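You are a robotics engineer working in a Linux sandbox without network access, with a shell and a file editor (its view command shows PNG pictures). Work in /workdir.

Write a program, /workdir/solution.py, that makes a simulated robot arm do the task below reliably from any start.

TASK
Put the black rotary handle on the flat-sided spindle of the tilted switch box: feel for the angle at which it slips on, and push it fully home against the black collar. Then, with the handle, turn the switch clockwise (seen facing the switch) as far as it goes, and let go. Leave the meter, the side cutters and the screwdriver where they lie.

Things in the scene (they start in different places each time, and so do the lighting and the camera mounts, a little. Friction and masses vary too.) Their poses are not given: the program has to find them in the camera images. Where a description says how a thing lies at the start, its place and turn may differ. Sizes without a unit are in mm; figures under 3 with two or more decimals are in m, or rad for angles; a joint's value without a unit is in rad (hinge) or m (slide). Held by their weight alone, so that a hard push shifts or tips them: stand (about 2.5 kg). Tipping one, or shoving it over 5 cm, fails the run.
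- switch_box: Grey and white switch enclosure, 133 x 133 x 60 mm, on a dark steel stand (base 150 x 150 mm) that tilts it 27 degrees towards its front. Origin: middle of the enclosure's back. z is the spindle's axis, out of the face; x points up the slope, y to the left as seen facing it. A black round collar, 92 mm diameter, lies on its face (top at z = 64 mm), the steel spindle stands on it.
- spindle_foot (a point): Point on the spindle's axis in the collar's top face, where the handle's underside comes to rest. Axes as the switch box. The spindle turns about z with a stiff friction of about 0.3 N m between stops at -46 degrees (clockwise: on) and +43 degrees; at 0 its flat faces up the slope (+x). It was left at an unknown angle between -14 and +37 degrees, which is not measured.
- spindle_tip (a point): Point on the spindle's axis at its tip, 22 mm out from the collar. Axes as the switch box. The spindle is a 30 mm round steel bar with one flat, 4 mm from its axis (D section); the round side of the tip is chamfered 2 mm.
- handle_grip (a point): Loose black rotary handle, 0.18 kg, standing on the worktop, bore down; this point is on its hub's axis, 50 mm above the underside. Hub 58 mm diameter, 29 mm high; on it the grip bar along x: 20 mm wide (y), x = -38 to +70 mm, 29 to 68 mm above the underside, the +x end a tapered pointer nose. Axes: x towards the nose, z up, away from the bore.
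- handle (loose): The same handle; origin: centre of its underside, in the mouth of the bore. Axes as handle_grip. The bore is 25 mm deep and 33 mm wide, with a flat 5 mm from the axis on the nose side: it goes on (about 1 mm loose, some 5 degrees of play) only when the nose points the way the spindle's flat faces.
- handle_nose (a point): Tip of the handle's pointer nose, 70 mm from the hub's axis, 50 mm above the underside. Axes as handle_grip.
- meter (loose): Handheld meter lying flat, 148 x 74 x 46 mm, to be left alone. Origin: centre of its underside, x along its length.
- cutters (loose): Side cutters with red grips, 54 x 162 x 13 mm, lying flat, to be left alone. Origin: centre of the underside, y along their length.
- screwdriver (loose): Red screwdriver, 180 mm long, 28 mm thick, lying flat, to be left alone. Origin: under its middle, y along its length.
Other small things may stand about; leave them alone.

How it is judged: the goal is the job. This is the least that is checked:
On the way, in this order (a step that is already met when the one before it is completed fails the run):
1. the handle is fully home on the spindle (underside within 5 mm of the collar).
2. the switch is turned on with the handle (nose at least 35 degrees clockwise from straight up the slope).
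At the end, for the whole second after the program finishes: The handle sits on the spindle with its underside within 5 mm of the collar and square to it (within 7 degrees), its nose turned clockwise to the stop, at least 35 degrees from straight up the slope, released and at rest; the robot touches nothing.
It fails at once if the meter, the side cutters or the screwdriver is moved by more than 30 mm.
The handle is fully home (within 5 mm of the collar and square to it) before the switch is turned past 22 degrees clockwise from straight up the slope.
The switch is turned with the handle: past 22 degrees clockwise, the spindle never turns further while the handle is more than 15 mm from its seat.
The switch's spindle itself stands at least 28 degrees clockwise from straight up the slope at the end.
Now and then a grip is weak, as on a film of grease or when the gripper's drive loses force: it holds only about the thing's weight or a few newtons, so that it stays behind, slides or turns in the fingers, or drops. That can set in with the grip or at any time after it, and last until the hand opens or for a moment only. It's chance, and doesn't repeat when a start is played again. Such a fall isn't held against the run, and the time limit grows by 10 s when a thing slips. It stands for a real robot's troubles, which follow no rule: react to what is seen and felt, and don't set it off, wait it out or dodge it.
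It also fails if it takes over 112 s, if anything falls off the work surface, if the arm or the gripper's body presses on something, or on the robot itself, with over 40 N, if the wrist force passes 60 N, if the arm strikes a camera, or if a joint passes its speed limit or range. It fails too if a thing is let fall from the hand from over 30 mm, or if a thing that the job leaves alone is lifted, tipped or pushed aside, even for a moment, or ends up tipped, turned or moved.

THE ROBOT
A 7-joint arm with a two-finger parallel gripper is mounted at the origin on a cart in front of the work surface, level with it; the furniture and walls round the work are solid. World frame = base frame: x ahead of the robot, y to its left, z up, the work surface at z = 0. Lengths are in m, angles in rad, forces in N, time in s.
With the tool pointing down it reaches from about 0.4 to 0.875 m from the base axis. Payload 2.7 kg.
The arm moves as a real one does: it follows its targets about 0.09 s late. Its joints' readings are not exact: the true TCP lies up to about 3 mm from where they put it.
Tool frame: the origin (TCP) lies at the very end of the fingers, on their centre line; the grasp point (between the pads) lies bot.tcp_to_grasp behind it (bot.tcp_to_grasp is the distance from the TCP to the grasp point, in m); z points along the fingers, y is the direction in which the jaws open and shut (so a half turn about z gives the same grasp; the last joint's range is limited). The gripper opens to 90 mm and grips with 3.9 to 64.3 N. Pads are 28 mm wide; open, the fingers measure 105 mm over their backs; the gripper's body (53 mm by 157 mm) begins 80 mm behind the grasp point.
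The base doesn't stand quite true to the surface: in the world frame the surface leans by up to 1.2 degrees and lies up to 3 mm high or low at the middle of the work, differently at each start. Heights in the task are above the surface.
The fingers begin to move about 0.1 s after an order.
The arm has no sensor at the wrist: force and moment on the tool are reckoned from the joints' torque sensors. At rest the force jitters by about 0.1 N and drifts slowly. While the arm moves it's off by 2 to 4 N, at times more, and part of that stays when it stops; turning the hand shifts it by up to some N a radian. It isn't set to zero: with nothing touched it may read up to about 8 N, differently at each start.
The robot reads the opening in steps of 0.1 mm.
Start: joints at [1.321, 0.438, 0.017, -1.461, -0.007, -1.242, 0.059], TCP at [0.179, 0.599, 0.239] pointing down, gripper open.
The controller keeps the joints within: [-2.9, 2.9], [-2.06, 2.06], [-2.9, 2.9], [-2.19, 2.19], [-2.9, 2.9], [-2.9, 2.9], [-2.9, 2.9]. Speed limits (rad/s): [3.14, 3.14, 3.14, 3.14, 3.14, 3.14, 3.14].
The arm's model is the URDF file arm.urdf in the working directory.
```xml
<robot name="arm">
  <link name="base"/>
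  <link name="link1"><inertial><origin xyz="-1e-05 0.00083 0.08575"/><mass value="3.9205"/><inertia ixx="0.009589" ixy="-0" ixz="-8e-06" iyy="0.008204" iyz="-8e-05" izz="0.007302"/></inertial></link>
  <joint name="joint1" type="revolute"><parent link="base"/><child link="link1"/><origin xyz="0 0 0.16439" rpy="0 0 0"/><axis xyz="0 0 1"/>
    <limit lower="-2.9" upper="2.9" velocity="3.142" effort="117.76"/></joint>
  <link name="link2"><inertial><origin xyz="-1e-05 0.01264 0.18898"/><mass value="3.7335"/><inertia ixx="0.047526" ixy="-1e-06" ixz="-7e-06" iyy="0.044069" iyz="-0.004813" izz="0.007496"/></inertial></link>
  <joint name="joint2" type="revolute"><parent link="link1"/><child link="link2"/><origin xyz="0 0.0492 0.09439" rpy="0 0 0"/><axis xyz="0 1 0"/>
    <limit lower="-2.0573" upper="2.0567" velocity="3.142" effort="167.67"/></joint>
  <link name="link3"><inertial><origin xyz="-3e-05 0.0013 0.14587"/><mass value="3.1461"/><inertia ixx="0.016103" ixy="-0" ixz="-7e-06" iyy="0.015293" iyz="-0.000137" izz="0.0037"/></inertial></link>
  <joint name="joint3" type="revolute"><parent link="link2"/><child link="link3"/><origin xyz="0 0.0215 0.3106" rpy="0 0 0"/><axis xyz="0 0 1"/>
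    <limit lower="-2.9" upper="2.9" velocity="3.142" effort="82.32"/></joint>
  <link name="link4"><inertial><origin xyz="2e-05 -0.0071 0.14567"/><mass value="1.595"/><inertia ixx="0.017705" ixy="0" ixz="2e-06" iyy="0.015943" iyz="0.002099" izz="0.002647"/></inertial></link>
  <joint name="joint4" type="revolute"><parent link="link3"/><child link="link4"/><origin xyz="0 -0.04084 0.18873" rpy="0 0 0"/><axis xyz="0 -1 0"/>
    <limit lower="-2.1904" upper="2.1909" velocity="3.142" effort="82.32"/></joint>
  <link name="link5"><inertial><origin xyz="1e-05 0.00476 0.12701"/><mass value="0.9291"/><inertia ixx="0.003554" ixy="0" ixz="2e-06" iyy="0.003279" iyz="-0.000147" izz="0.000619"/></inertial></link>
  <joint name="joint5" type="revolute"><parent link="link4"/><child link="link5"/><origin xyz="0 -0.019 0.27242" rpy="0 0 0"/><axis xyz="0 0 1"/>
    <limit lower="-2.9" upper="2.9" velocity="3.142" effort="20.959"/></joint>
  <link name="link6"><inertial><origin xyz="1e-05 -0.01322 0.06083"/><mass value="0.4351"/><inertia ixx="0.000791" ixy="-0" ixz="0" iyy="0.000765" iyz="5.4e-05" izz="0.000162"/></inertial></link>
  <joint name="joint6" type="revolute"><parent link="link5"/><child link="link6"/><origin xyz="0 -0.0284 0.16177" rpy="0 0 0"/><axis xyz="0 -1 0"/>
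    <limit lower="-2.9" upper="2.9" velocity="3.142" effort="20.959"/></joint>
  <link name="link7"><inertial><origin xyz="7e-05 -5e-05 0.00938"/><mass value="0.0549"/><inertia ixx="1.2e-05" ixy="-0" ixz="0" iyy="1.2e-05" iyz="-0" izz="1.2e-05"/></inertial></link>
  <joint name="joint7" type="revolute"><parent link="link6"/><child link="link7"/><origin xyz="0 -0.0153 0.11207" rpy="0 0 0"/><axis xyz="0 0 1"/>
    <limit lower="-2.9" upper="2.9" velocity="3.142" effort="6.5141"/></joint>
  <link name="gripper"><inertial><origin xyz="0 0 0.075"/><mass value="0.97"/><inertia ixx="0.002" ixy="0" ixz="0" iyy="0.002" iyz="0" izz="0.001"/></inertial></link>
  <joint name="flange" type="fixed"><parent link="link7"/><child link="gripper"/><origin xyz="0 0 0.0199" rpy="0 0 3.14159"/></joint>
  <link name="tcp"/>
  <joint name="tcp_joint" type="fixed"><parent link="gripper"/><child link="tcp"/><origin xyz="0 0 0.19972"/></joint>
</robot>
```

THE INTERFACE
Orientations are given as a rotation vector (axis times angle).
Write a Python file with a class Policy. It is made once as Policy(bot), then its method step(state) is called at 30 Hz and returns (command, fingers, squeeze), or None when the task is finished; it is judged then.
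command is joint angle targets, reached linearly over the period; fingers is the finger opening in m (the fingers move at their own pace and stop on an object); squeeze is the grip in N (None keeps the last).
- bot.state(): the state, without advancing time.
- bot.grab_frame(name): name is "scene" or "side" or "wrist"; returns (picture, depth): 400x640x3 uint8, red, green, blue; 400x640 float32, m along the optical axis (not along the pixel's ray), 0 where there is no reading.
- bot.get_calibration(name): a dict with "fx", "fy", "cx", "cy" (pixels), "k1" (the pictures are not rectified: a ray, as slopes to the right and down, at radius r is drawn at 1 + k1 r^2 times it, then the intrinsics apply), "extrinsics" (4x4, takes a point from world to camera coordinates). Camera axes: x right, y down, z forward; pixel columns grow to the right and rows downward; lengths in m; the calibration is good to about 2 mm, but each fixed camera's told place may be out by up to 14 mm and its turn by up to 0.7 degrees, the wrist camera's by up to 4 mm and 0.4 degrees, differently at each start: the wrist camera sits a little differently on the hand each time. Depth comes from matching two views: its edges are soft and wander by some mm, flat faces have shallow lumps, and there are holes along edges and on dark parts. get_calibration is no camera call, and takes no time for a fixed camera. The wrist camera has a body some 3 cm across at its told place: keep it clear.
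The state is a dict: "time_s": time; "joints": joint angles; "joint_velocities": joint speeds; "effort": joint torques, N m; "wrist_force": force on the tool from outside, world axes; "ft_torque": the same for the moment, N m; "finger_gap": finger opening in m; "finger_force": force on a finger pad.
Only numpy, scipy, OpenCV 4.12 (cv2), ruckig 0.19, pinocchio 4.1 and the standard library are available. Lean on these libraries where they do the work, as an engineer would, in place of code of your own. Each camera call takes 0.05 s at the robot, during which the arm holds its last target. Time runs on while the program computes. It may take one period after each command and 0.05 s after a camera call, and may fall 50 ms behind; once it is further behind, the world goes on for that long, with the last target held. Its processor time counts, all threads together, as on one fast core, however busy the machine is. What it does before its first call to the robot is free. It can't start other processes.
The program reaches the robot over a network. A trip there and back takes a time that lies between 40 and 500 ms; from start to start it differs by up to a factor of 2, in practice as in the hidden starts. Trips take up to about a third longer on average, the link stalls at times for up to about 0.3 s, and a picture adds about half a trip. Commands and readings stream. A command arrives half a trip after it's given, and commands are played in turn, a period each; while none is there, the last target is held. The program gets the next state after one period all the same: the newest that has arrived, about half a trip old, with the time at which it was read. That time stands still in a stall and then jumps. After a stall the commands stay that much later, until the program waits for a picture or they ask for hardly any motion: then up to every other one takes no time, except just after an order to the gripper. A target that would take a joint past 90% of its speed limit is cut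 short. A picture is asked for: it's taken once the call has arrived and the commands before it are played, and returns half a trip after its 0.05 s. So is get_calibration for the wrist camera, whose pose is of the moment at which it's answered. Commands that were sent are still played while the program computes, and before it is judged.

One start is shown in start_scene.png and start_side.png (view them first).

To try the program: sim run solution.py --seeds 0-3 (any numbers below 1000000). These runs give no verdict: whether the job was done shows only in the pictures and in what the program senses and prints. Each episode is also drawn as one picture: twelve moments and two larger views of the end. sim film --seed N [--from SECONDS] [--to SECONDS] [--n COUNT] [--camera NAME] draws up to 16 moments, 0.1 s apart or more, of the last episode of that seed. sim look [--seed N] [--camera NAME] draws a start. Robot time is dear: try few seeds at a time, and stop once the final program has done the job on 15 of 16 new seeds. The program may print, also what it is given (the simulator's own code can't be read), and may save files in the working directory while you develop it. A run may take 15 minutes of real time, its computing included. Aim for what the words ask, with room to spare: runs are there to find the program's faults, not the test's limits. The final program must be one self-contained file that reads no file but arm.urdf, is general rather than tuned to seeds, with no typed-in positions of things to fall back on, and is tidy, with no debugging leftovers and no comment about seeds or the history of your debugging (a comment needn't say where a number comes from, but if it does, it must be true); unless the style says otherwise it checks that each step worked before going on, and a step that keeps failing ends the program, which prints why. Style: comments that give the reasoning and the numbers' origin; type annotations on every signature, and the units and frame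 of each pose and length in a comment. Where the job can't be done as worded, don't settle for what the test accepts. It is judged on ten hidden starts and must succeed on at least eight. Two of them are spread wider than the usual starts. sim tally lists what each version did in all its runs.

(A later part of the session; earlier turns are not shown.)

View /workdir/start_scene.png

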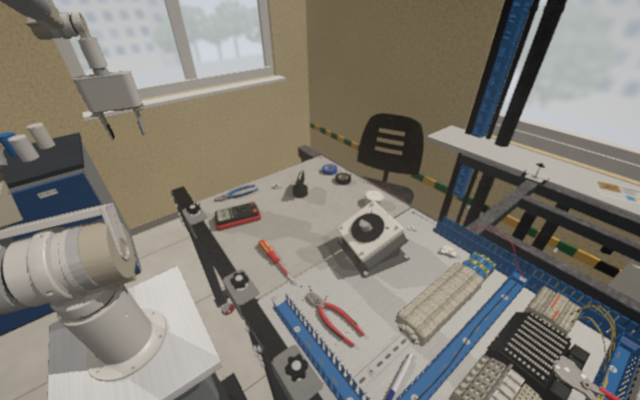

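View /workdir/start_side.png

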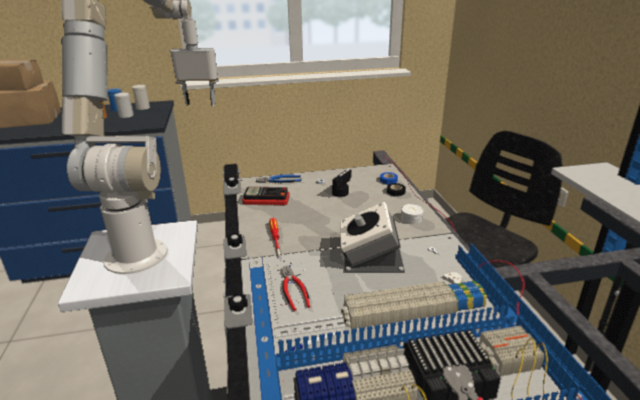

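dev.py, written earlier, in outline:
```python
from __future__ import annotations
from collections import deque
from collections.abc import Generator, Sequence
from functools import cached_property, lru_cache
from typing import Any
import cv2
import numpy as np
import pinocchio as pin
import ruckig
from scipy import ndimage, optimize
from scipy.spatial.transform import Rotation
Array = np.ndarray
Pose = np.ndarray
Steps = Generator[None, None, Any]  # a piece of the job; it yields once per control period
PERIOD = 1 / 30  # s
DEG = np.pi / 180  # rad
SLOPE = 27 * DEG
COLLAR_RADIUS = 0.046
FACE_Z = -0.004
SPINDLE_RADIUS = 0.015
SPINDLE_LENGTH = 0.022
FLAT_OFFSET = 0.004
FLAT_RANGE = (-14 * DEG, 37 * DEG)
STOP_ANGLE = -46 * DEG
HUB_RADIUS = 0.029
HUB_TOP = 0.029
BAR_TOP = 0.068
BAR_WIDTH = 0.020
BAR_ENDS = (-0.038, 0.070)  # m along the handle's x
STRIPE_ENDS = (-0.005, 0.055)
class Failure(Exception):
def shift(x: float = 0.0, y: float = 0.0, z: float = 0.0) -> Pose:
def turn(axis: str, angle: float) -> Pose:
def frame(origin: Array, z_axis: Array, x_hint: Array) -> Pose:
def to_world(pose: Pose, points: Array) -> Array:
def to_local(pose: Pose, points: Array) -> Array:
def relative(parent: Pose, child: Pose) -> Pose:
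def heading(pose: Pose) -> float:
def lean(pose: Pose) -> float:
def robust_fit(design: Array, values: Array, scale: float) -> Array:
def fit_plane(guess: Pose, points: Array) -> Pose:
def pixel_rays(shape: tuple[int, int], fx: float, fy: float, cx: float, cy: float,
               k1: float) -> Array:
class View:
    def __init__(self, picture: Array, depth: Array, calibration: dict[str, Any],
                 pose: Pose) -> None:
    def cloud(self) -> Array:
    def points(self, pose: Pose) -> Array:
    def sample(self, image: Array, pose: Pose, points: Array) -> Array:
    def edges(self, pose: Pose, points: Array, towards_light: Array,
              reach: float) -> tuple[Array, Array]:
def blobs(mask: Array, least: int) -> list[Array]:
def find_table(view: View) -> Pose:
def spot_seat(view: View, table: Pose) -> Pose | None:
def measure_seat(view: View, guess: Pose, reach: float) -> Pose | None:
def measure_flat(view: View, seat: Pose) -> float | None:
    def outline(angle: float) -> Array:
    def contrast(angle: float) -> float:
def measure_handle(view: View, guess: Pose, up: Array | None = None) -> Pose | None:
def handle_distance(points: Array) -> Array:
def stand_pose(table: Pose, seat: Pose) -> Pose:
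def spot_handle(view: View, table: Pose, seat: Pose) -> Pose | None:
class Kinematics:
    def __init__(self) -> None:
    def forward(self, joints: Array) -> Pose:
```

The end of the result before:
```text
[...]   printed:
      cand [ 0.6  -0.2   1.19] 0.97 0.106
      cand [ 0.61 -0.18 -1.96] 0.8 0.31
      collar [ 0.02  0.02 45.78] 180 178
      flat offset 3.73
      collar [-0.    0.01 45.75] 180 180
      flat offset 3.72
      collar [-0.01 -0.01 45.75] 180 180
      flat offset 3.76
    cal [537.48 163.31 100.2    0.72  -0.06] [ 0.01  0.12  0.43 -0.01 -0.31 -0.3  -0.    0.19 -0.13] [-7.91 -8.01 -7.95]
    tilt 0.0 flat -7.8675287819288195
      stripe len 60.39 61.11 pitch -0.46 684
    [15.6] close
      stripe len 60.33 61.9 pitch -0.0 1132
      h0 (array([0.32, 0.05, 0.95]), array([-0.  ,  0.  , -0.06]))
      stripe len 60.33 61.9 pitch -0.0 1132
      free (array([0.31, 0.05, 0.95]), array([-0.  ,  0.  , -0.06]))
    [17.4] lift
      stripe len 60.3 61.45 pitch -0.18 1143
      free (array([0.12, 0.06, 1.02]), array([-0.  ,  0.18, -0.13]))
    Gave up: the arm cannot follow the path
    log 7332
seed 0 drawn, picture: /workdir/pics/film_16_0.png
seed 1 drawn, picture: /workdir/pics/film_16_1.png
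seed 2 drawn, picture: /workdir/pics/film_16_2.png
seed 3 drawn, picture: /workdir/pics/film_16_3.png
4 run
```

```bash
cd /workdir; cat > pl.py <<'E'
from dev import *
import sys
L,V,seat,held=pickle.load(open('data/r_%s.pkl'%sys.argv[1],'rb'));K=Kinematics()
t0,t1,k=float(sys.argv[2]),float(sys.argv[3]),int(sys.argv[4]);w0=None
if held is None: held=np.eye(4)
for st,q,op,tag in L[::k]:
    if not t0<=st['time_s']<=t1:continue
    c=relative(seat,K.forward(q)@held);m=relative(seat,K.forward(st['joints'])@held)
    w=np.r_[st['wrist_force']@seat[:3,:3],st['ft_torque']@seat[:3,:3],st['effort'][6]]
    if w0 is None:w0=w
    print('%.2f %-6s cz %.1f ca %.1f'%(st['time_s'],tag,c[2,3]*1e3,heading(c)/DEG),np.round(m[:3,3]*1e3,1),'%.1f'%(heading(m)/DEG),np.round((w-w0)[:3],1),(w-w0)[3:],'%.1f %.0f'%(st['finger_gap']*1e3,st['finger_force']))
print(L[-1][1])
E
python3 pl.py 2365 23.3 37 5; python3 pl.py 7648 22.5 33 6; python3 pl.py 1827 27.5 33 3; python3 pl.py 7332 23.5 33 3
```

View /workdir/pics/film_16_0.png

```text
23.43 hover  cz 27.0 ca 34.2 [ 1.   0.4 28.8] 34.2 [0. 0. 0.] [0. 0. 0. 0.] 19.8 50
23.59 hover  cz 27.0 ca 34.2 [ 0.2  0.4 27.7] 34.2 [ 0.6 -0.1  0.1] [-0.03 -0.11 -0.03 -0.02] 19.8 50
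23.76 insert cz 26.6 ca 34.2 [-0.2  0.4 27.1] 34.2 [ 0.6 -0.3  0.1] [-0.07 -0.11 -0.04 -0.05] 19.8 50
23.93 insert cz 25.6 ca 34.2 [-0.4  0.4 26.9] 34.2 [ 0.5 -0.4  0. ] [-0.04 -0.14 -0.02 -0.06] 19.8 50
24.09 insert cz 24.6 ca 34.2 [-0.4  0.  26.5] 34.3 [ 0.7 -0.2 -0.2] [-0.06 -0.17 -0.04 -0.03] 19.8 50
24.26 insert cz 23.6 ca 34.2 [-0.4 -0.2 25.4] 34.2 [ 0.8 -0.2 -0.2] [-0.04 -0.19 -0.05  0.07] 19.8 50
24.43 insert cz 22.6 ca 34.2 [-0.5 -0.1 24.4] 34.2 [ 1.1 -0.6  0.3] [-0.1  -0.22 -0.04 -0.02] 19.8 50
24.59 insert cz 21.6 ca 34.2 [-0.6 -0.1 23.4] 34.2 [ 1.  -0.3  0.7] [-0.06 -0.19 -0.03 -0.02] 19.8 50
24.76 insert cz 20.6 ca 34.2 [-0.7 -0.  22.4] 34.2 [ 0.1 -0.3  0.7] [-0.03 -0.1  -0.02  0.05] 19.8 50
24.93 insert cz 19.6 ca 34.2 [-0.7 -0.1 21.4] 34.2 [ 0.3 -0.3  0.8] [-0.03 -0.1  -0.01  0.01] 19.8 50
25.09 insert cz 18.6 ca 34.2 [-0.8  0.  20.4] 34.2 [ 0.3 -0.4  0.5] [-0.07 -0.1  -0.01 -0.  ] 19.8 50
25.26 insert cz 17.6 ca 34.2 [-0.9  0.1 19.4] 34.2 [ 0.3 -0.6  0.5] [-0.08 -0.1  -0.    0.01] 19.8 50
25.43 insert cz 16.6 ca 34.2 [-0.8  0.  18.4] 34.2 [ 0.2 -0.6  0.3] [-0.08 -0.09 -0.01  0.02] 19.8 50
25.59 insert cz 15.6 ca 34.2 [ 0.1  0.1 17.6] 34.2 [ 0.3 -0.6  0.7] [-0.11 -0.04  0.01  0.04] 19.8 50
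25.75 insert cz 14.6 ca 34.2 [ 0.   0.2 16.6] 34.2 [ 0.4 -0.8  1. ] [-0.08 -0.09 -0.02  0.03] 19.8 50
25.93 insert cz 13.6 ca 34.2 [-0.1  0.2 15.5] 34.2 [ 0.5 -0.8  1.2] [-0.1  -0.1   0.    0.03] 19.8 50
26.09 insert cz 12.6 ca 34.2 [-0.2  0.3 14.5] 34.2 [ 0.7 -0.9  1.3] [-0.08 -0.17 -0.04  0.01] 19.8 50
26.26 insert cz 11.6 ca 34.2 [-0.3  0.3 13.5] 34.2 [ 0.7 -0.9  1.2] [-0.1  -0.16 -0.02  0.06] 19.8 50
26.43 insert cz 10.6 ca 34.2 [ 0.4  0.4 12.6] 34.2 [ 0.2 -1.3  0.9] [-0.17 -0.07  0.01  0.04] 19.8 50
26.59 insert cz 9.6 ca 34.2 [ 0.4  0.4 11.6] 34.2 [ 0.1 -1.6  1.2] [-0.2  -0.06  0.01  0.05] 19.8 50
26.76 insert cz 8.6 ca 34.2 [ 0.3 -0.  10.6] 34.2 [ 0.3 -1.5  0.8] [-0.19 -0.09  0.    0.02] 19.8 50
26.92 insert cz 7.6 ca 34.2 [ 0.2 -0.1  9.6] 34.2 [ 0.3 -1.5  0.9] [-0.23 -0.09 -0.    0.03] 19.8 50
26.92 insert cz 7.4 ca 34.2 [ 0.2 -0.1  9.6] 34.2 [ 0.3 -1.5  0.9] [-0.23 -0.09 -0.    0.03] 19.8 50
27.26 insert cz 6.8 ca 34.2 [-0.1 -0.1  8.1] 34.2 [ 0.5 -1.2  0.6] [-0.19 -0.11 -0.01  0.04] 19.8 50
27.43 insert cz 5.8 ca 34.2 [ 0.1 -0.   7.8] 34.2 [ 0.6 -1.2  0.7] [-0.21 -0.15 -0.03  0.  ] 19.8 50
27.59 insert cz 4.8 ca 34.2 [-0.2 -0.   7.1] 34.2 [ 0.7 -1.1  1. ] [-0.15 -0.15 -0.01  0.02] 19.8 50
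27.76 insert cz 3.8 ca 34.2 [-0.3 -0.   6.2] 34.2 [ 0.4 -1.2  0.8] [-0.21 -0.11 -0.01  0.  ] 19.8 50
27.93 insert cz 2.8 ca 34.2 [-0.4  0.   5.1] 34.2 [ 0.3 -1.4  1.1] [-0.17 -0.08  0.01  0.07] 19.8 50
28.09 insert cz 1.8 ca 34.2 [0.4 0.1 4.3] 34.2 [ 0.  -1.3  0.8] [-0.19 -0.04  0.03  0.02] 19.8 50
28.26 insert cz 0.8 ca 34.2 [0.3 0.1 3.3] 34.2 [-0.3 -1.1  0.9] [-0.18 -0.03  0.02  0.07] 19.8 50
28.43 insert cz -0.2 ca 34.2 [0.1 0.2 2.3] 34.2 [ 0.3 -1.2  1.1] [-0.16 -0.09  0.    0.06] 19.8 50
28.59 insert cz -1.2 ca 34.2 [-0.   0.2  1.2] 34.2 [ 0.4 -1.2  0.8] [-0.17 -0.11 -0.01  0.02] 19.8 50
28.76 insert cz -2.2 ca 34.2 [-0.2  0.2  0.2] 34.2 [-0.5  0.5  8.8] [ 0.14  0.01 -0.    0.  ] 19.8 50
28.93 insert cz -3.2 ca 34.2 [-0.1  0.1  0.2] 34.2 [-2.   2.2 16.7] [ 0.52  0.41 -0.   -0.  ] 19.8 50
29.09 home   cz -3.2 ca 34.2 [ 1.  -0.3 -0.3] 34.2 [-1.7  0.9 17.6] [0.32 0.47 0.08 0.12] 19.8 50
29.88 home   cz -3.2 ca 34.2 [ 2.6 -0.6 -1. ] 34.2 [-1.2  0.6 21.3] [0.29 0.55 0.05 0.05] 19.8 50
30.05 turn   cz -2.2 ca 30.0 [ 2.6 -0.6 -1. ] 34.2 [-1.3  0.9 21.2] [0.29 0.56 0.06 0.1 ] 19.8 50
30.15 turn   cz -2.2 ca 25.9 [ 2.6 -0.6 -1. ] 34.2 [-1.3  0.4 21.3] [0.29 0.58 0.08 0.15] 19.8 50
30.38 turn   cz -2.2 ca 21.7 [ 2.5 -0.7 -1. ] 30.5 [-0.7 -2.  20.1] [-0.29  0.43  0.09  0.12] 19.8 50
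30.55 turn   cz -2.2 ca 17.5 [ 2.6 -0.6 -1. ] 29.3 [ 0.8 -1.1 19.3] [0.01 0.14 0.15 0.25] 19.8 50
30.72 turn   cz -2.2 ca 13.4 [ 3.4 -0.5 -1. ] 25.6 [ 2.2  0.6 12. ] [ 0.25 -0.29  0.1   0.21] 19.8 50
30.88 turn   cz -2.2 ca 9.2 [ 4.2 -0.4 -0.9] 21.4 [ 3.9 -0.7  9.3] [ 0.02 -0.65  0.15  0.28] 19.8 50
31.05 turn   cz -2.2 ca 5.0 [ 4.2 -0.4 -0.9] 17.3 [ 4.3 -2.6  7.5] [-0.44 -0.78  0.28  0.4 ] 19.8 50
31.22 turn   cz -2.2 ca 0.9 [ 4.1 -0.5 -0.9] 13.2 [ 4.7 -3.2  6.5] [-0.53 -0.78  0.25  0.39] 19.8 50
31.38 turn   cz -2.2 ca -3.3 [ 4.1 -0.6 -0.9] 9.0 [ 4.7 -4.5  5.6] [-0.84 -0.8   0.25  0.38] 19.8 50
31.55 turn   cz -2.2 ca -7.5 [ 4.  -0.6 -0.9] 4.9 [ 4.7 -6.3  5.5] [-1.17 -0.74  0.23  0.36] 19.8 50
31.72 turn   cz -2.2 ca -11.6 [ 3.9 -0.7 -0.9] 0.7 [ 4.7 -7.4  5.1] [-1.42 -0.78  0.18  0.36] 19.8 50
31.88 turn   cz -2.2 ca -15.8 [ 3.9 -0.7 -0.9] -3.4 [ 5.  -9.1  4.5] [-1.78 -0.83  0.16  0.28] 19.8 50
32.05 turn   cz -2.2 ca -20.0 [ 3.8 -0.8 -0.9] -7.6 [ 5.  -7.7  3.5] [-1.38 -0.83  0.13  0.31] 19.8 50
32.22 turn   cz -2.2 ca -24.1 [ 3.7 -0.8 -0.9] -11.8 [ 4.7 -9.5  3.1] [-1.78 -0.74  0.14  0.29] 19.8 50
32.38 turn   cz -2.2 ca -28.3 [ 3.6 -0.8 -0.9] -15.9 [  4.3 -10.8   3.1] [-2.04 -0.7   0.13  0.29] 19.8 50
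32.55 turn   cz -2.2 ca -32.5 [ 3.6 -1.  -1. ] -20.1 [ 3.7 -9.7  7.5] [-1.67 -0.49  0.13  0.27] 19.8 50
32.72 turn   cz -2.2 ca -36.6 [ 3.5 -1.  -1. ] -24.3 [  2.2 -11.6   9. ] [-2.05 -0.13  0.07  0.22] 19.8 50
32.88 turn   cz -2.2 ca -39.0 [ 3.4 -1.  -1. ] -28.4 [  1.1 -13.3   9.7] [-2.34  0.1   0.1   0.24] 19.8 50
33.05 turn   cz -2.2 ca -40.2 [ 3.4 -1.1 -1. ] -32.6 [  0.2 -12.4  10.1] [-2.1   0.25  0.07  0.23] 19.8 50
33.22 turn   cz -2.2 ca -41.3 [ 3.3 -1.1 -1. ] -36.7 [ -0.2 -12.5  10.1] [-2.12  0.4   0.03  0.14] 19.8 50
33.38 turn   cz -2.2 ca -42.5 [ 3.2 -1.1 -1. ] -38.8 [ -0.8 -12.5  10.1] [-2.09  0.47  0.05  0.13] 19.8 50
33.55 turn   cz -2.2 ca -43.7 [ 3.2 -1.1 -1. ] -40.0 [ -1.4 -12.7  10.1] [-2.13  0.59  0.04  0.15] 19.8 50
33.72 turn   cz -2.2 ca -44.8 [ 3.2 -1.1 -1. ] -41.2 [ -1.5 -12.7  10.2] [-2.13  0.67  0.04  0.12] 19.8 50
33.88 turn   cz -2.2 ca -46.0 [ 3.2 -1.1 -1.1] -42.4 [ -1.4 -12.7  13.6] [-2.06  0.56  0.05  0.15] 19.8 50
34.04 turn   cz -2.2 ca -47.2 [ 3.2 -1.1 -1.1] -43.5 [ -0.2 -12.7  10.6] [-2.11  0.36  0.01  0.15] 19.8 50
34.22 turn   cz -2.2 ca -48.3 [ 3.2 -1.1 -1.1] -44.7 [ -1.  -13.   10.9] [-2.2   0.45  0.01  0.08] 19.8 50
34.38 turn   cz -2.2 ca -49.5 [ 3.1 -1.  -1.1] -45.9 [ -0.8 -13.3  11.1] [-2.24  0.46  0.02  0.11] 19.8 50
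34.55 turn   cz -2.2 ca -50.7 [ 3.1 -1.  -1.1] -47.0 [ -1.2 -13.6  11.7] [-2.32  0.48  0.    0.07] 19.8 50
34.72 turn   cz -2.2 ca -51.8 [ 3.1 -1.  -1.1] -48.2 [ -1.4 -13.5  12.3] [-2.28  0.53  0.    0.06] 19.8 50
34.88 turn   cz -2.2 ca -53.0 [ 3.1 -1.  -1.1] -49.4 [ -1.8 -13.7  12.4] [-2.36  0.6  -0.    0.06] 19.8 50
35.05 turn   cz -2.2 ca -54.2 [ 3.1 -1.  -1.1] -50.5 [ -1.  -13.7   8.8] [-2.35  0.46 -0.    0.11] 19.8 50
35.22 turn   cz -2.2 ca -55.1 [ 3.1 -1.  -1.1] -51.7 [ -1.7 -14.    9. ] [-2.41  0.59 -0.01  0.1 ] 19.8 50
35.38 turn   cz -2.2 ca -55.1 [ 3.1 -1.  -1.1] -52.9 [ -1.7 -14.3   9.5] [-2.48  0.64 -0.    0.09] 19.8 50
35.55 turn   cz -2.2 ca -55.1 [ 3.  -1.  -1.1] -54.0 [ -2.3 -14.8   9.9] [-2.57  0.75 -0.03  0.05] 19.8 50
35.72 open   cz -2.2 ca -55.1 [ 3.  -1.  -1.1] -54.8 [ -2.7 -15.   10. ] [-2.61  0.8  -0.02  0.07] 19.8 50
35.88 open   cz -2.2 ca -55.1 [ 3.  -1.  -1.1] -54.9 [ -2.8 -15.2  10.1] [-2.6   0.81 -0.04 -0.  ] 19.8 50
36.05 open   cz -2.2 ca -55.1 [ 3.2 -0.9 -1.1] -54.9 [  0.6 -14.4   1.8] [-2.34  0.2  -0.36 -0.34] 20.6 0
36.22 open   cz -2.2 ca -55.1 [ 2.4 -0.9 -2. ] -54.9 [  0.8 -13.5   1.9] [-2.14  0.07 -0.36 -0.41] 37.6 0
36.38 open   cz -2.2 ca -55.1 [ 1.3 -1.3 -2.2] -55.1 [  0.9 -13.5   1.5] [-2.15  0.06 -0.36 -0.51] 49.4 0
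36.55 open   cz 0.6 ca -55.1 [ 0.8 -1.5 -2.2] -55.2 [  1.1 -13.1   1.6] [-2.1   0.05 -0.36 -0.56] 50.0 0
36.72 open   cz 16.8 ca -55.1 [ 0.6 -1.5 -2.2] -55.2 [  1.  -13.3   1.6] [-2.11  0.04 -0.34 -0.68] 50.0 0
36.88 open   cz 41.0 ca -55.1 [-1.7 -1.7 -1.6] -55.2 [  1.4 -13.    0.3] [-2.08 -0.04 -0.34 -0.95] 50.0 0
[-0.2   0.16 -0.   -2.07 -0.06 -0.45  1.1 ]
22.59 hover  cz 27.0 ca -12.4 [ 0.2 -1.2 27.6] -12.5 [0. 0. 0.] [0. 0. 0. 0.] 19.8 50
22.79 insert cz 26.4 ca -12.4 [-0.2 -1.2 27.1] -12.5 [ 0.3 -0.  -0.1] [-0.01  0.    0.04  0.02] 19.8 50
22.99 insert cz 25.2 ca -12.4 [-0.3 -1.2 26.9] -12.5 [ 0.3  0.1 -0. ] [-0.02 -0.02  0.04  0.04] 19.8 50
23.19 insert cz 24.0 ca -12.4 [-0.3 -0.3 25.7] -12.4 [0.3 0.1 0.1] [-0.   -0.03  0.03  0.01] 19.8 50
23.39 insert cz 22.8 ca -12.4 [-0.3 -0.  24.5] -12.4 [ 0.3 -0.1  0.2] [-0.04 -0.05  0.02  0.  ] 19.8 50
23.59 insert cz 21.6 ca -12.4 [-0.3  0.  23.3] -12.4 [0.4 0.3 0.3] [-0.02 -0.04  0.05  0.04] 19.8 50
23.78 insert cz 20.4 ca -12.4 [-0.3  0.1 22.1] -12.4 [0.6 0.3 0.1] [-0.01 -0.05  0.05  0.01] 19.8 50
23.99 insert cz 19.2 ca -12.4 [-0.3  0.1 20.9] -12.4 [0.5 0.4 0.1] [-0.02 -0.03  0.07  0.08] 19.8 50
24.19 insert cz 18.0 ca -12.4 [-0.3  0.2 19.7] -12.4 [0.4 0.3 0.3] [-0.01 -0.06  0.06  0.07] 19.8 50
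24.39 insert cz 16.8 ca -12.4 [-0.3  0.2 18.5] -12.4 [0.1 0.6 0.3] [-0.01 -0.04  0.06  0.08] 19.8 50
24.59 insert cz 15.6 ca -12.4 [-0.3  0.3 17.3] -12.4 [ 0.2  0.4 -0. ] [-0.02 -0.05  0.07  0.06] 19.8 50
24.79 insert cz 14.4 ca -12.4 [-0.4  0.3 16.1] -12.4 [0.4 0.7 0.2] [ 0.   -0.04  0.08  0.04] 19.8 50
24.99 insert cz 13.2 ca -12.4 [-0.4  0.4 14.9] -12.4 [ 0.4  0.7 -0. ] [ 0.   -0.03  0.07  0.07] 19.8 50
25.19 insert cz 12.0 ca -12.4 [-0.4  0.4 13.7] -12.3 [0.7 0.4 0.2] [-0.02 -0.04  0.09  0.06] 19.8 50
25.39 insert cz 10.8 ca -12.4 [-0.4  0.5 12.5] -12.3 [0.5 0.8 0.3] [-0.02 -0.04  0.11  0.1 ] 19.8 50
25.59 insert cz 9.6 ca -12.4 [-0.5  0.5 11.3] -12.3 [0.7 0.8 0.2] [-0.02 -0.03  0.1   0.08] 19.8 50
25.79 insert cz 8.4 ca -12.4 [-0.5  0.6 10.1] -12.3 [ 0.9  0.5 -0. ] [-0.08 -0.04  0.12  0.1 ] 19.8 50
25.99 insert cz 7.2 ca -12.4 [-0.6  0.6  8.9] -12.3 [1.1 0.1 0.3] [-0.14 -0.05  0.13  0.07] 19.8 50
26.19 insert cz 6.0 ca -12.4 [-0.7  0.4  7.6] -12.4 [ 0.6  0.9 -0.3] [ 0.01 -0.01  0.11  0.09] 19.8 50
26.39 insert cz 4.8 ca -12.4 [-0.6  0.1  6.4] -12.4 [ 0.6  0.9 -0.4] [0.02 0.   0.13 0.11] 19.8 50
26.58 insert cz 3.6 ca -12.4 [ 0.3 -0.   5.5] -12.4 [ 0.3  0.7 -0.6] [0.03 0.02 0.08 0.06] 19.8 50
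26.79 insert cz 2.4 ca -12.4 [ 0.2 -0.   4.2] -12.4 [ 0.5  0.6 -0.3] [0.02 0.01 0.08 0.08] 19.8 50
26.99 insert cz 1.2 ca -12.4 [ 0.1 -0.   3. ] -12.4 [ 0.5  0.7 -0.6] [-0.01  0.04  0.07  0.03] 19.8 50
27.19 insert cz 0.0 ca -12.4 [-0.  -0.   1.8] -12.4 [ 0.5  0.4 -0.4] [0.   0.02 0.05 0.02] 19.8 50
27.39 insert cz -1.2 ca -12.4 [-0.1  0.   1. ] -12.4 [-1.2  1.5 10.6] [0.22 0.29 0.08 0.05] 19.8 50
27.59 home   cz -1.8 ca -12.4 [ 0.4 -0.1  0.7] -12.4 [-2.5  0.9 18.3] [0.13 0.63 0.06 0.03] 19.8 50
27.79 home   cz -1.8 ca -12.4 [ 1.7 -0.   0.1] -12.4 [-1.7 -0.1 21.3] [-0.13  0.62  0.02  0.02] 19.8 50
28.52 turn   cz -0.8 ca -16.6 [ 1.7 -0.   0.1] -12.4 [-1.9 -0.3 21.5] [-0.11  0.66  0.01  0.02] 19.8 50
28.72 turn   cz -0.8 ca -21.6 [ 1.9 -0.   0.1] -14.2 [-0.6  0.4 19.2] [-0.04  0.35  0.16  0.22] 19.8 50
28.92 turn   cz -0.8 ca -26.6 [ 2.6 -0.   0.1] -19.1 [ 0.6  0.  10. ] [-0.2   0.02  0.11  0.19] 19.8 50
29.12 turn   cz -0.8 ca -31.6 [ 3.5 -0.6  0.2] -24.0 [ 2.6 -2.5  5.7] [-1.04 -0.37  0.32  0.37] 19.8 50
29.32 turn   cz -0.8 ca -36.6 [ 3.7 -1.1  0.2] -29.0 [ 1.9 -2.   5. ] [-1.1  -0.45  0.32  0.45] 19.8 50
29.52 turn   cz -0.8 ca -39.2 [ 3.7 -1.1  0.2] -34.0 [ 2.2 -1.1  5.2] [-1.05 -0.51  0.29  0.37] 19.8 50
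29.72 turn   cz -0.8 ca -40.6 [ 3.7 -1.2  0.2] -38.2 [ 2.2 -2.2  4.9] [-1.3  -0.56  0.21  0.27] 19.8 50
29.92 turn   cz -0.8 ca -42.0 [ 3.7 -1.2  0.2] -39.8 [ 1.9 -2.   5. ] [-1.21 -0.53  0.18  0.21] 19.8 50
30.12 turn   cz -0.8 ca -43.4 [ 3.7 -1.2  0.2] -41.2 [ 1.4 -1.   5.4] [-1.11 -0.53  0.16  0.2 ] 19.8 50
30.32 turn   cz -0.8 ca -44.8 [ 3.7 -1.2  0.2] -42.6 [ 1.3 -0.8  4.9] [-1.14 -0.53  0.16  0.19] 19.8 50
30.52 turn   cz -0.8 ca -46.2 [ 3.7 -1.3  0.2] -44.0 [ 2.  -0.8  4.4] [-1.2  -0.56  0.2   0.28] 19.8 50
30.72 turn   cz -0.8 ca -47.6 [ 3.7 -1.3  0.2] -45.4 [1.6 0.4 4. ] [-1.04 -0.45  0.2   0.25] 19.8 50
30.92 turn   cz -0.8 ca -49.0 [ 3.7 -1.4  0.2] -46.8 [ 1.8 -0.3  3.7] [-1.12 -0.47  0.18  0.23] 19.8 50
31.12 turn   cz -0.8 ca -50.4 [ 3.7 -1.4  0.2] -48.2 [ 1.5 -0.5  3.6] [-1.2  -0.47  0.17  0.22] 19.8 50
31.32 turn   cz -0.8 ca -51.8 [ 3.7 -1.4  0.2] -49.6 [ 1.3 -0.8  3.7] [-1.29 -0.47  0.12  0.16] 19.8 50
31.52 turn   cz -0.8 ca -53.2 [ 3.7 -1.4  0.2] -51.0 [1.1 0.2 4.3] [-1.02 -0.42  0.09  0.1 ] 19.8 50
31.72 turn   cz -0.8 ca -54.6 [ 3.7 -1.5  0.2] -52.5 [ 0.8  0.4 10.9] [-1.09 -0.37  0.08  0.13] 19.8 50
31.92 turn   cz -0.8 ca -55.0 [ 3.7 -1.5  0.2] -53.9 [ 0.8  0.5 10.5] [-1.15 -0.36  0.07  0.09] 19.8 50
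32.12 turn   cz -0.8 ca -55.0 [ 3.6 -1.5  0.2] -54.9 [ 0.7  0.3 10.4] [-1.22 -0.37  0.06  0.09] 19.8 50
32.32 open   cz -0.8 ca -55.0 [ 3.6 -1.5  0.2] -55.0 [ 0.6  0.1 10.8] [-1.25 -0.4   0.06  0.13] 19.8 50
32.52 open   cz -0.8 ca -55.0 [ 3.6 -1.5  0.2] -55.0 [ 0.6  0.3 10.6] [-1.25 -0.38  0.07  0.07] 19.8 50
32.72 open   cz -0.8 ca -55.0 [ 2.9 -1.  -0.6] -55.1 [-0.5  6.   0.9] [ 0.14 -0.07 -0.23 -0.36] 30.0 0
32.92 open   cz -0.8 ca -55.0 [ 2.6 -1.  -0.9] -55.1 [-0.8  5.4  0.7] [ 0.11 -0.05 -0.23 -0.64] 48.8 0
[ 0.35  0.12  0.   -2.13 -0.07 -0.45  1.1 ]
[-0.14  0.08 -0.1  -2.13  0.04 -0.47 -0.37]
[ 1.19  0.17 -0.7  -2.13 -0.23 -0.45  0.79]
```

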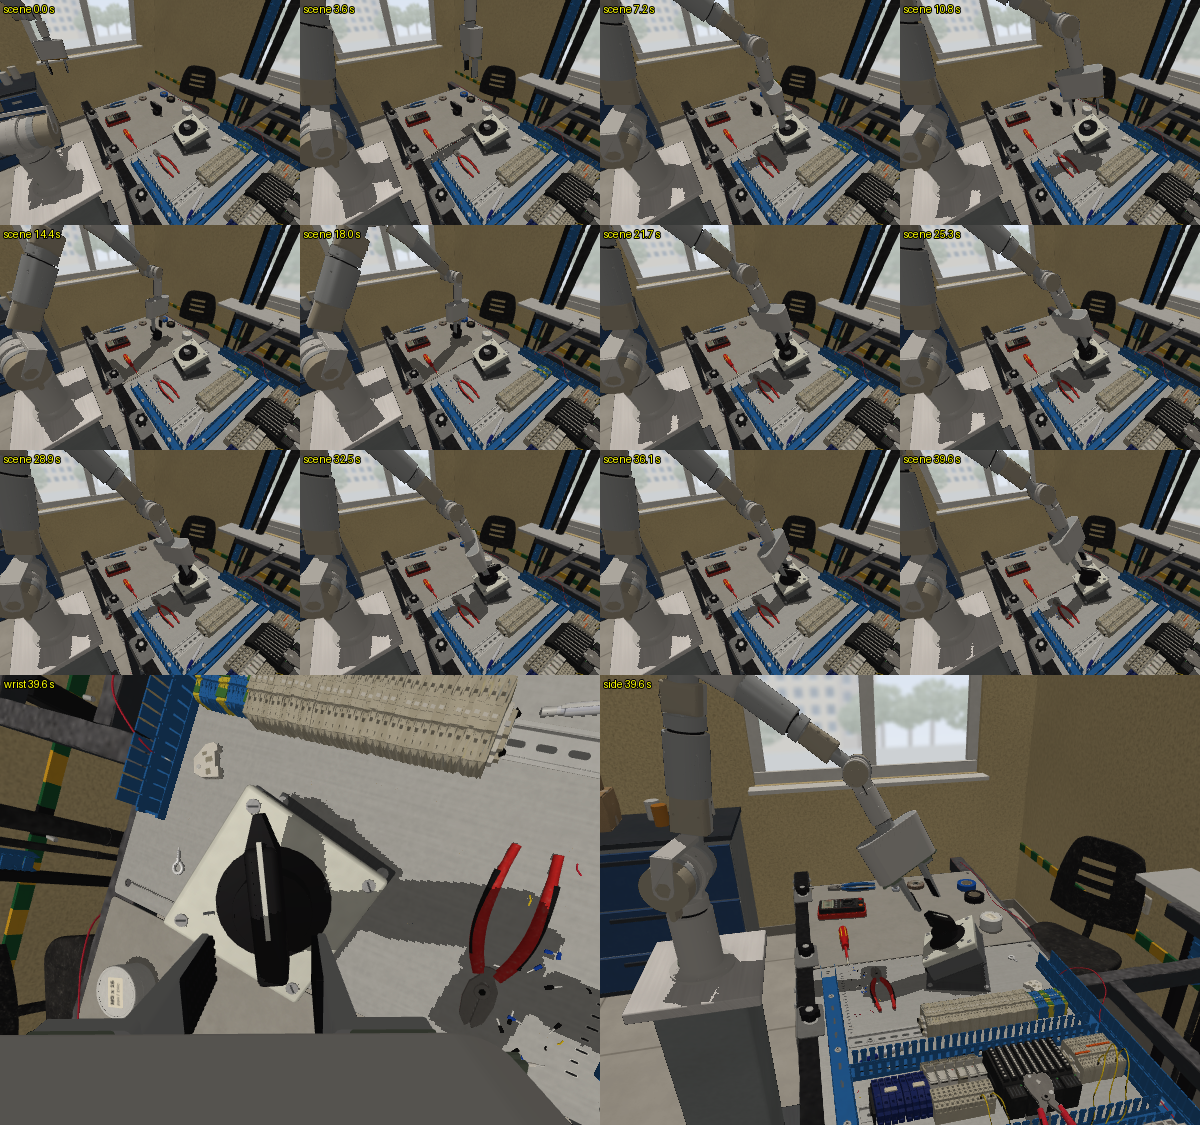

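```bash
cd /workdir; cat > t2.py <<'E'
from dev import *
import sys
rows=[]
for n in sys.argv[1:]:
    L,V,seat,held=pickle.load(open('data/r_%s.pkl'%n,'rb'));row=[]
    tb=find_table(View(*V[0][1:5]))
    for i,x in enumerate(V):
        if i==0:continue
        v=View(*x[1:5]);s=measure_seat(v,seat,.008)
        if s is None:continue
        out=[]
        for k in range(4):
            F=s@turn('z',k*np.pi/2);al=np.linspace(-.055,.055,45);of=np.arange(.060,.074,.0001)
            P=np.stack(np.broadcast_arrays(of[None],al[:,None],-.005),-1);g=np.abs(np.diff(ndimage.gaussian_filter1d(v.sample(v.grey,F,P),4,axis=1),axis=1))
            e=of[g.argmax(1)];c=robust_fit(np.c_[al,al*0+1],e,.0002)
            if np.mean(abs(c[0]*al+c[1]-e)<.0004)>.6:out.append(round(float(-c[0]/DEG),2))
        print(n,x[0],relative(seat,s)[:3,3]*1e3,'yaw',out)
        if x[0] in('hover','home','open') or i==2:
            X,Y=np.meshgrid(np.linspace(.3,-.1,450),np.linspace(.2,-.2,450),indexing='ij')
            row.append(v.sample(v.grey,tb@shift(*seat[:2,3]),np.dstack([X,Y,0*X])))
    rows.append(np.hstack(row[:4]))
    rows.append(np.hstack([128+r-row[0] for r in row[:4]]))
cv2.imwrite('a.png',np.vstack(rows).clip(0,255).astype(np.uint8))
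E
python3 t2.py 2365 7648 | grep -v collar; sim film --seed 0 --from 33.5 --to 37 --n 8 --camera wrist
```

View /workdir/a.png

```text
2365 start [-1.51  1.47 -0.1 ] yaw [0.38, 0.46, 0.66]
2365 start [-2.    0.57  0.62] yaw [0.3, 0.28, 0.19]
2365 start [-0.63 -2.13 -0.48] yaw [0.33, 0.43]
2365 hover [0. 0. 0.] yaw [0.37, 0.52, 1.16]
2365 home [ 2.7  -0.59 -1.26] yaw [0.45, 0.6]
2365 open [ 2.44  0.93 -1.23] yaw [0.37, 0.43, -0.05]
7648 start [-0.    2.48 -0.4 ] yaw [0.44, 0.48, 0.54]
7648 start [-2.27 -0.14  0.94] yaw [0.4, 0.46, 0.41, 0.25]
7648 start [-4.08 -2.5   0.11] yaw [0.32, 0.33, 0.09]
7648 hover [ 0. -0.  0.] yaw [0.55, 0.56, 0.71]
7648 home [ 1.81 -1.37 -0.67] yaw [0.5, 0.36, 0.49]
7648 open [ 3.82 -0.89 -0.5 ] yaw [0.0, 0.12, 0.08]
picture: /workdir/pics/part_0_0.png
```

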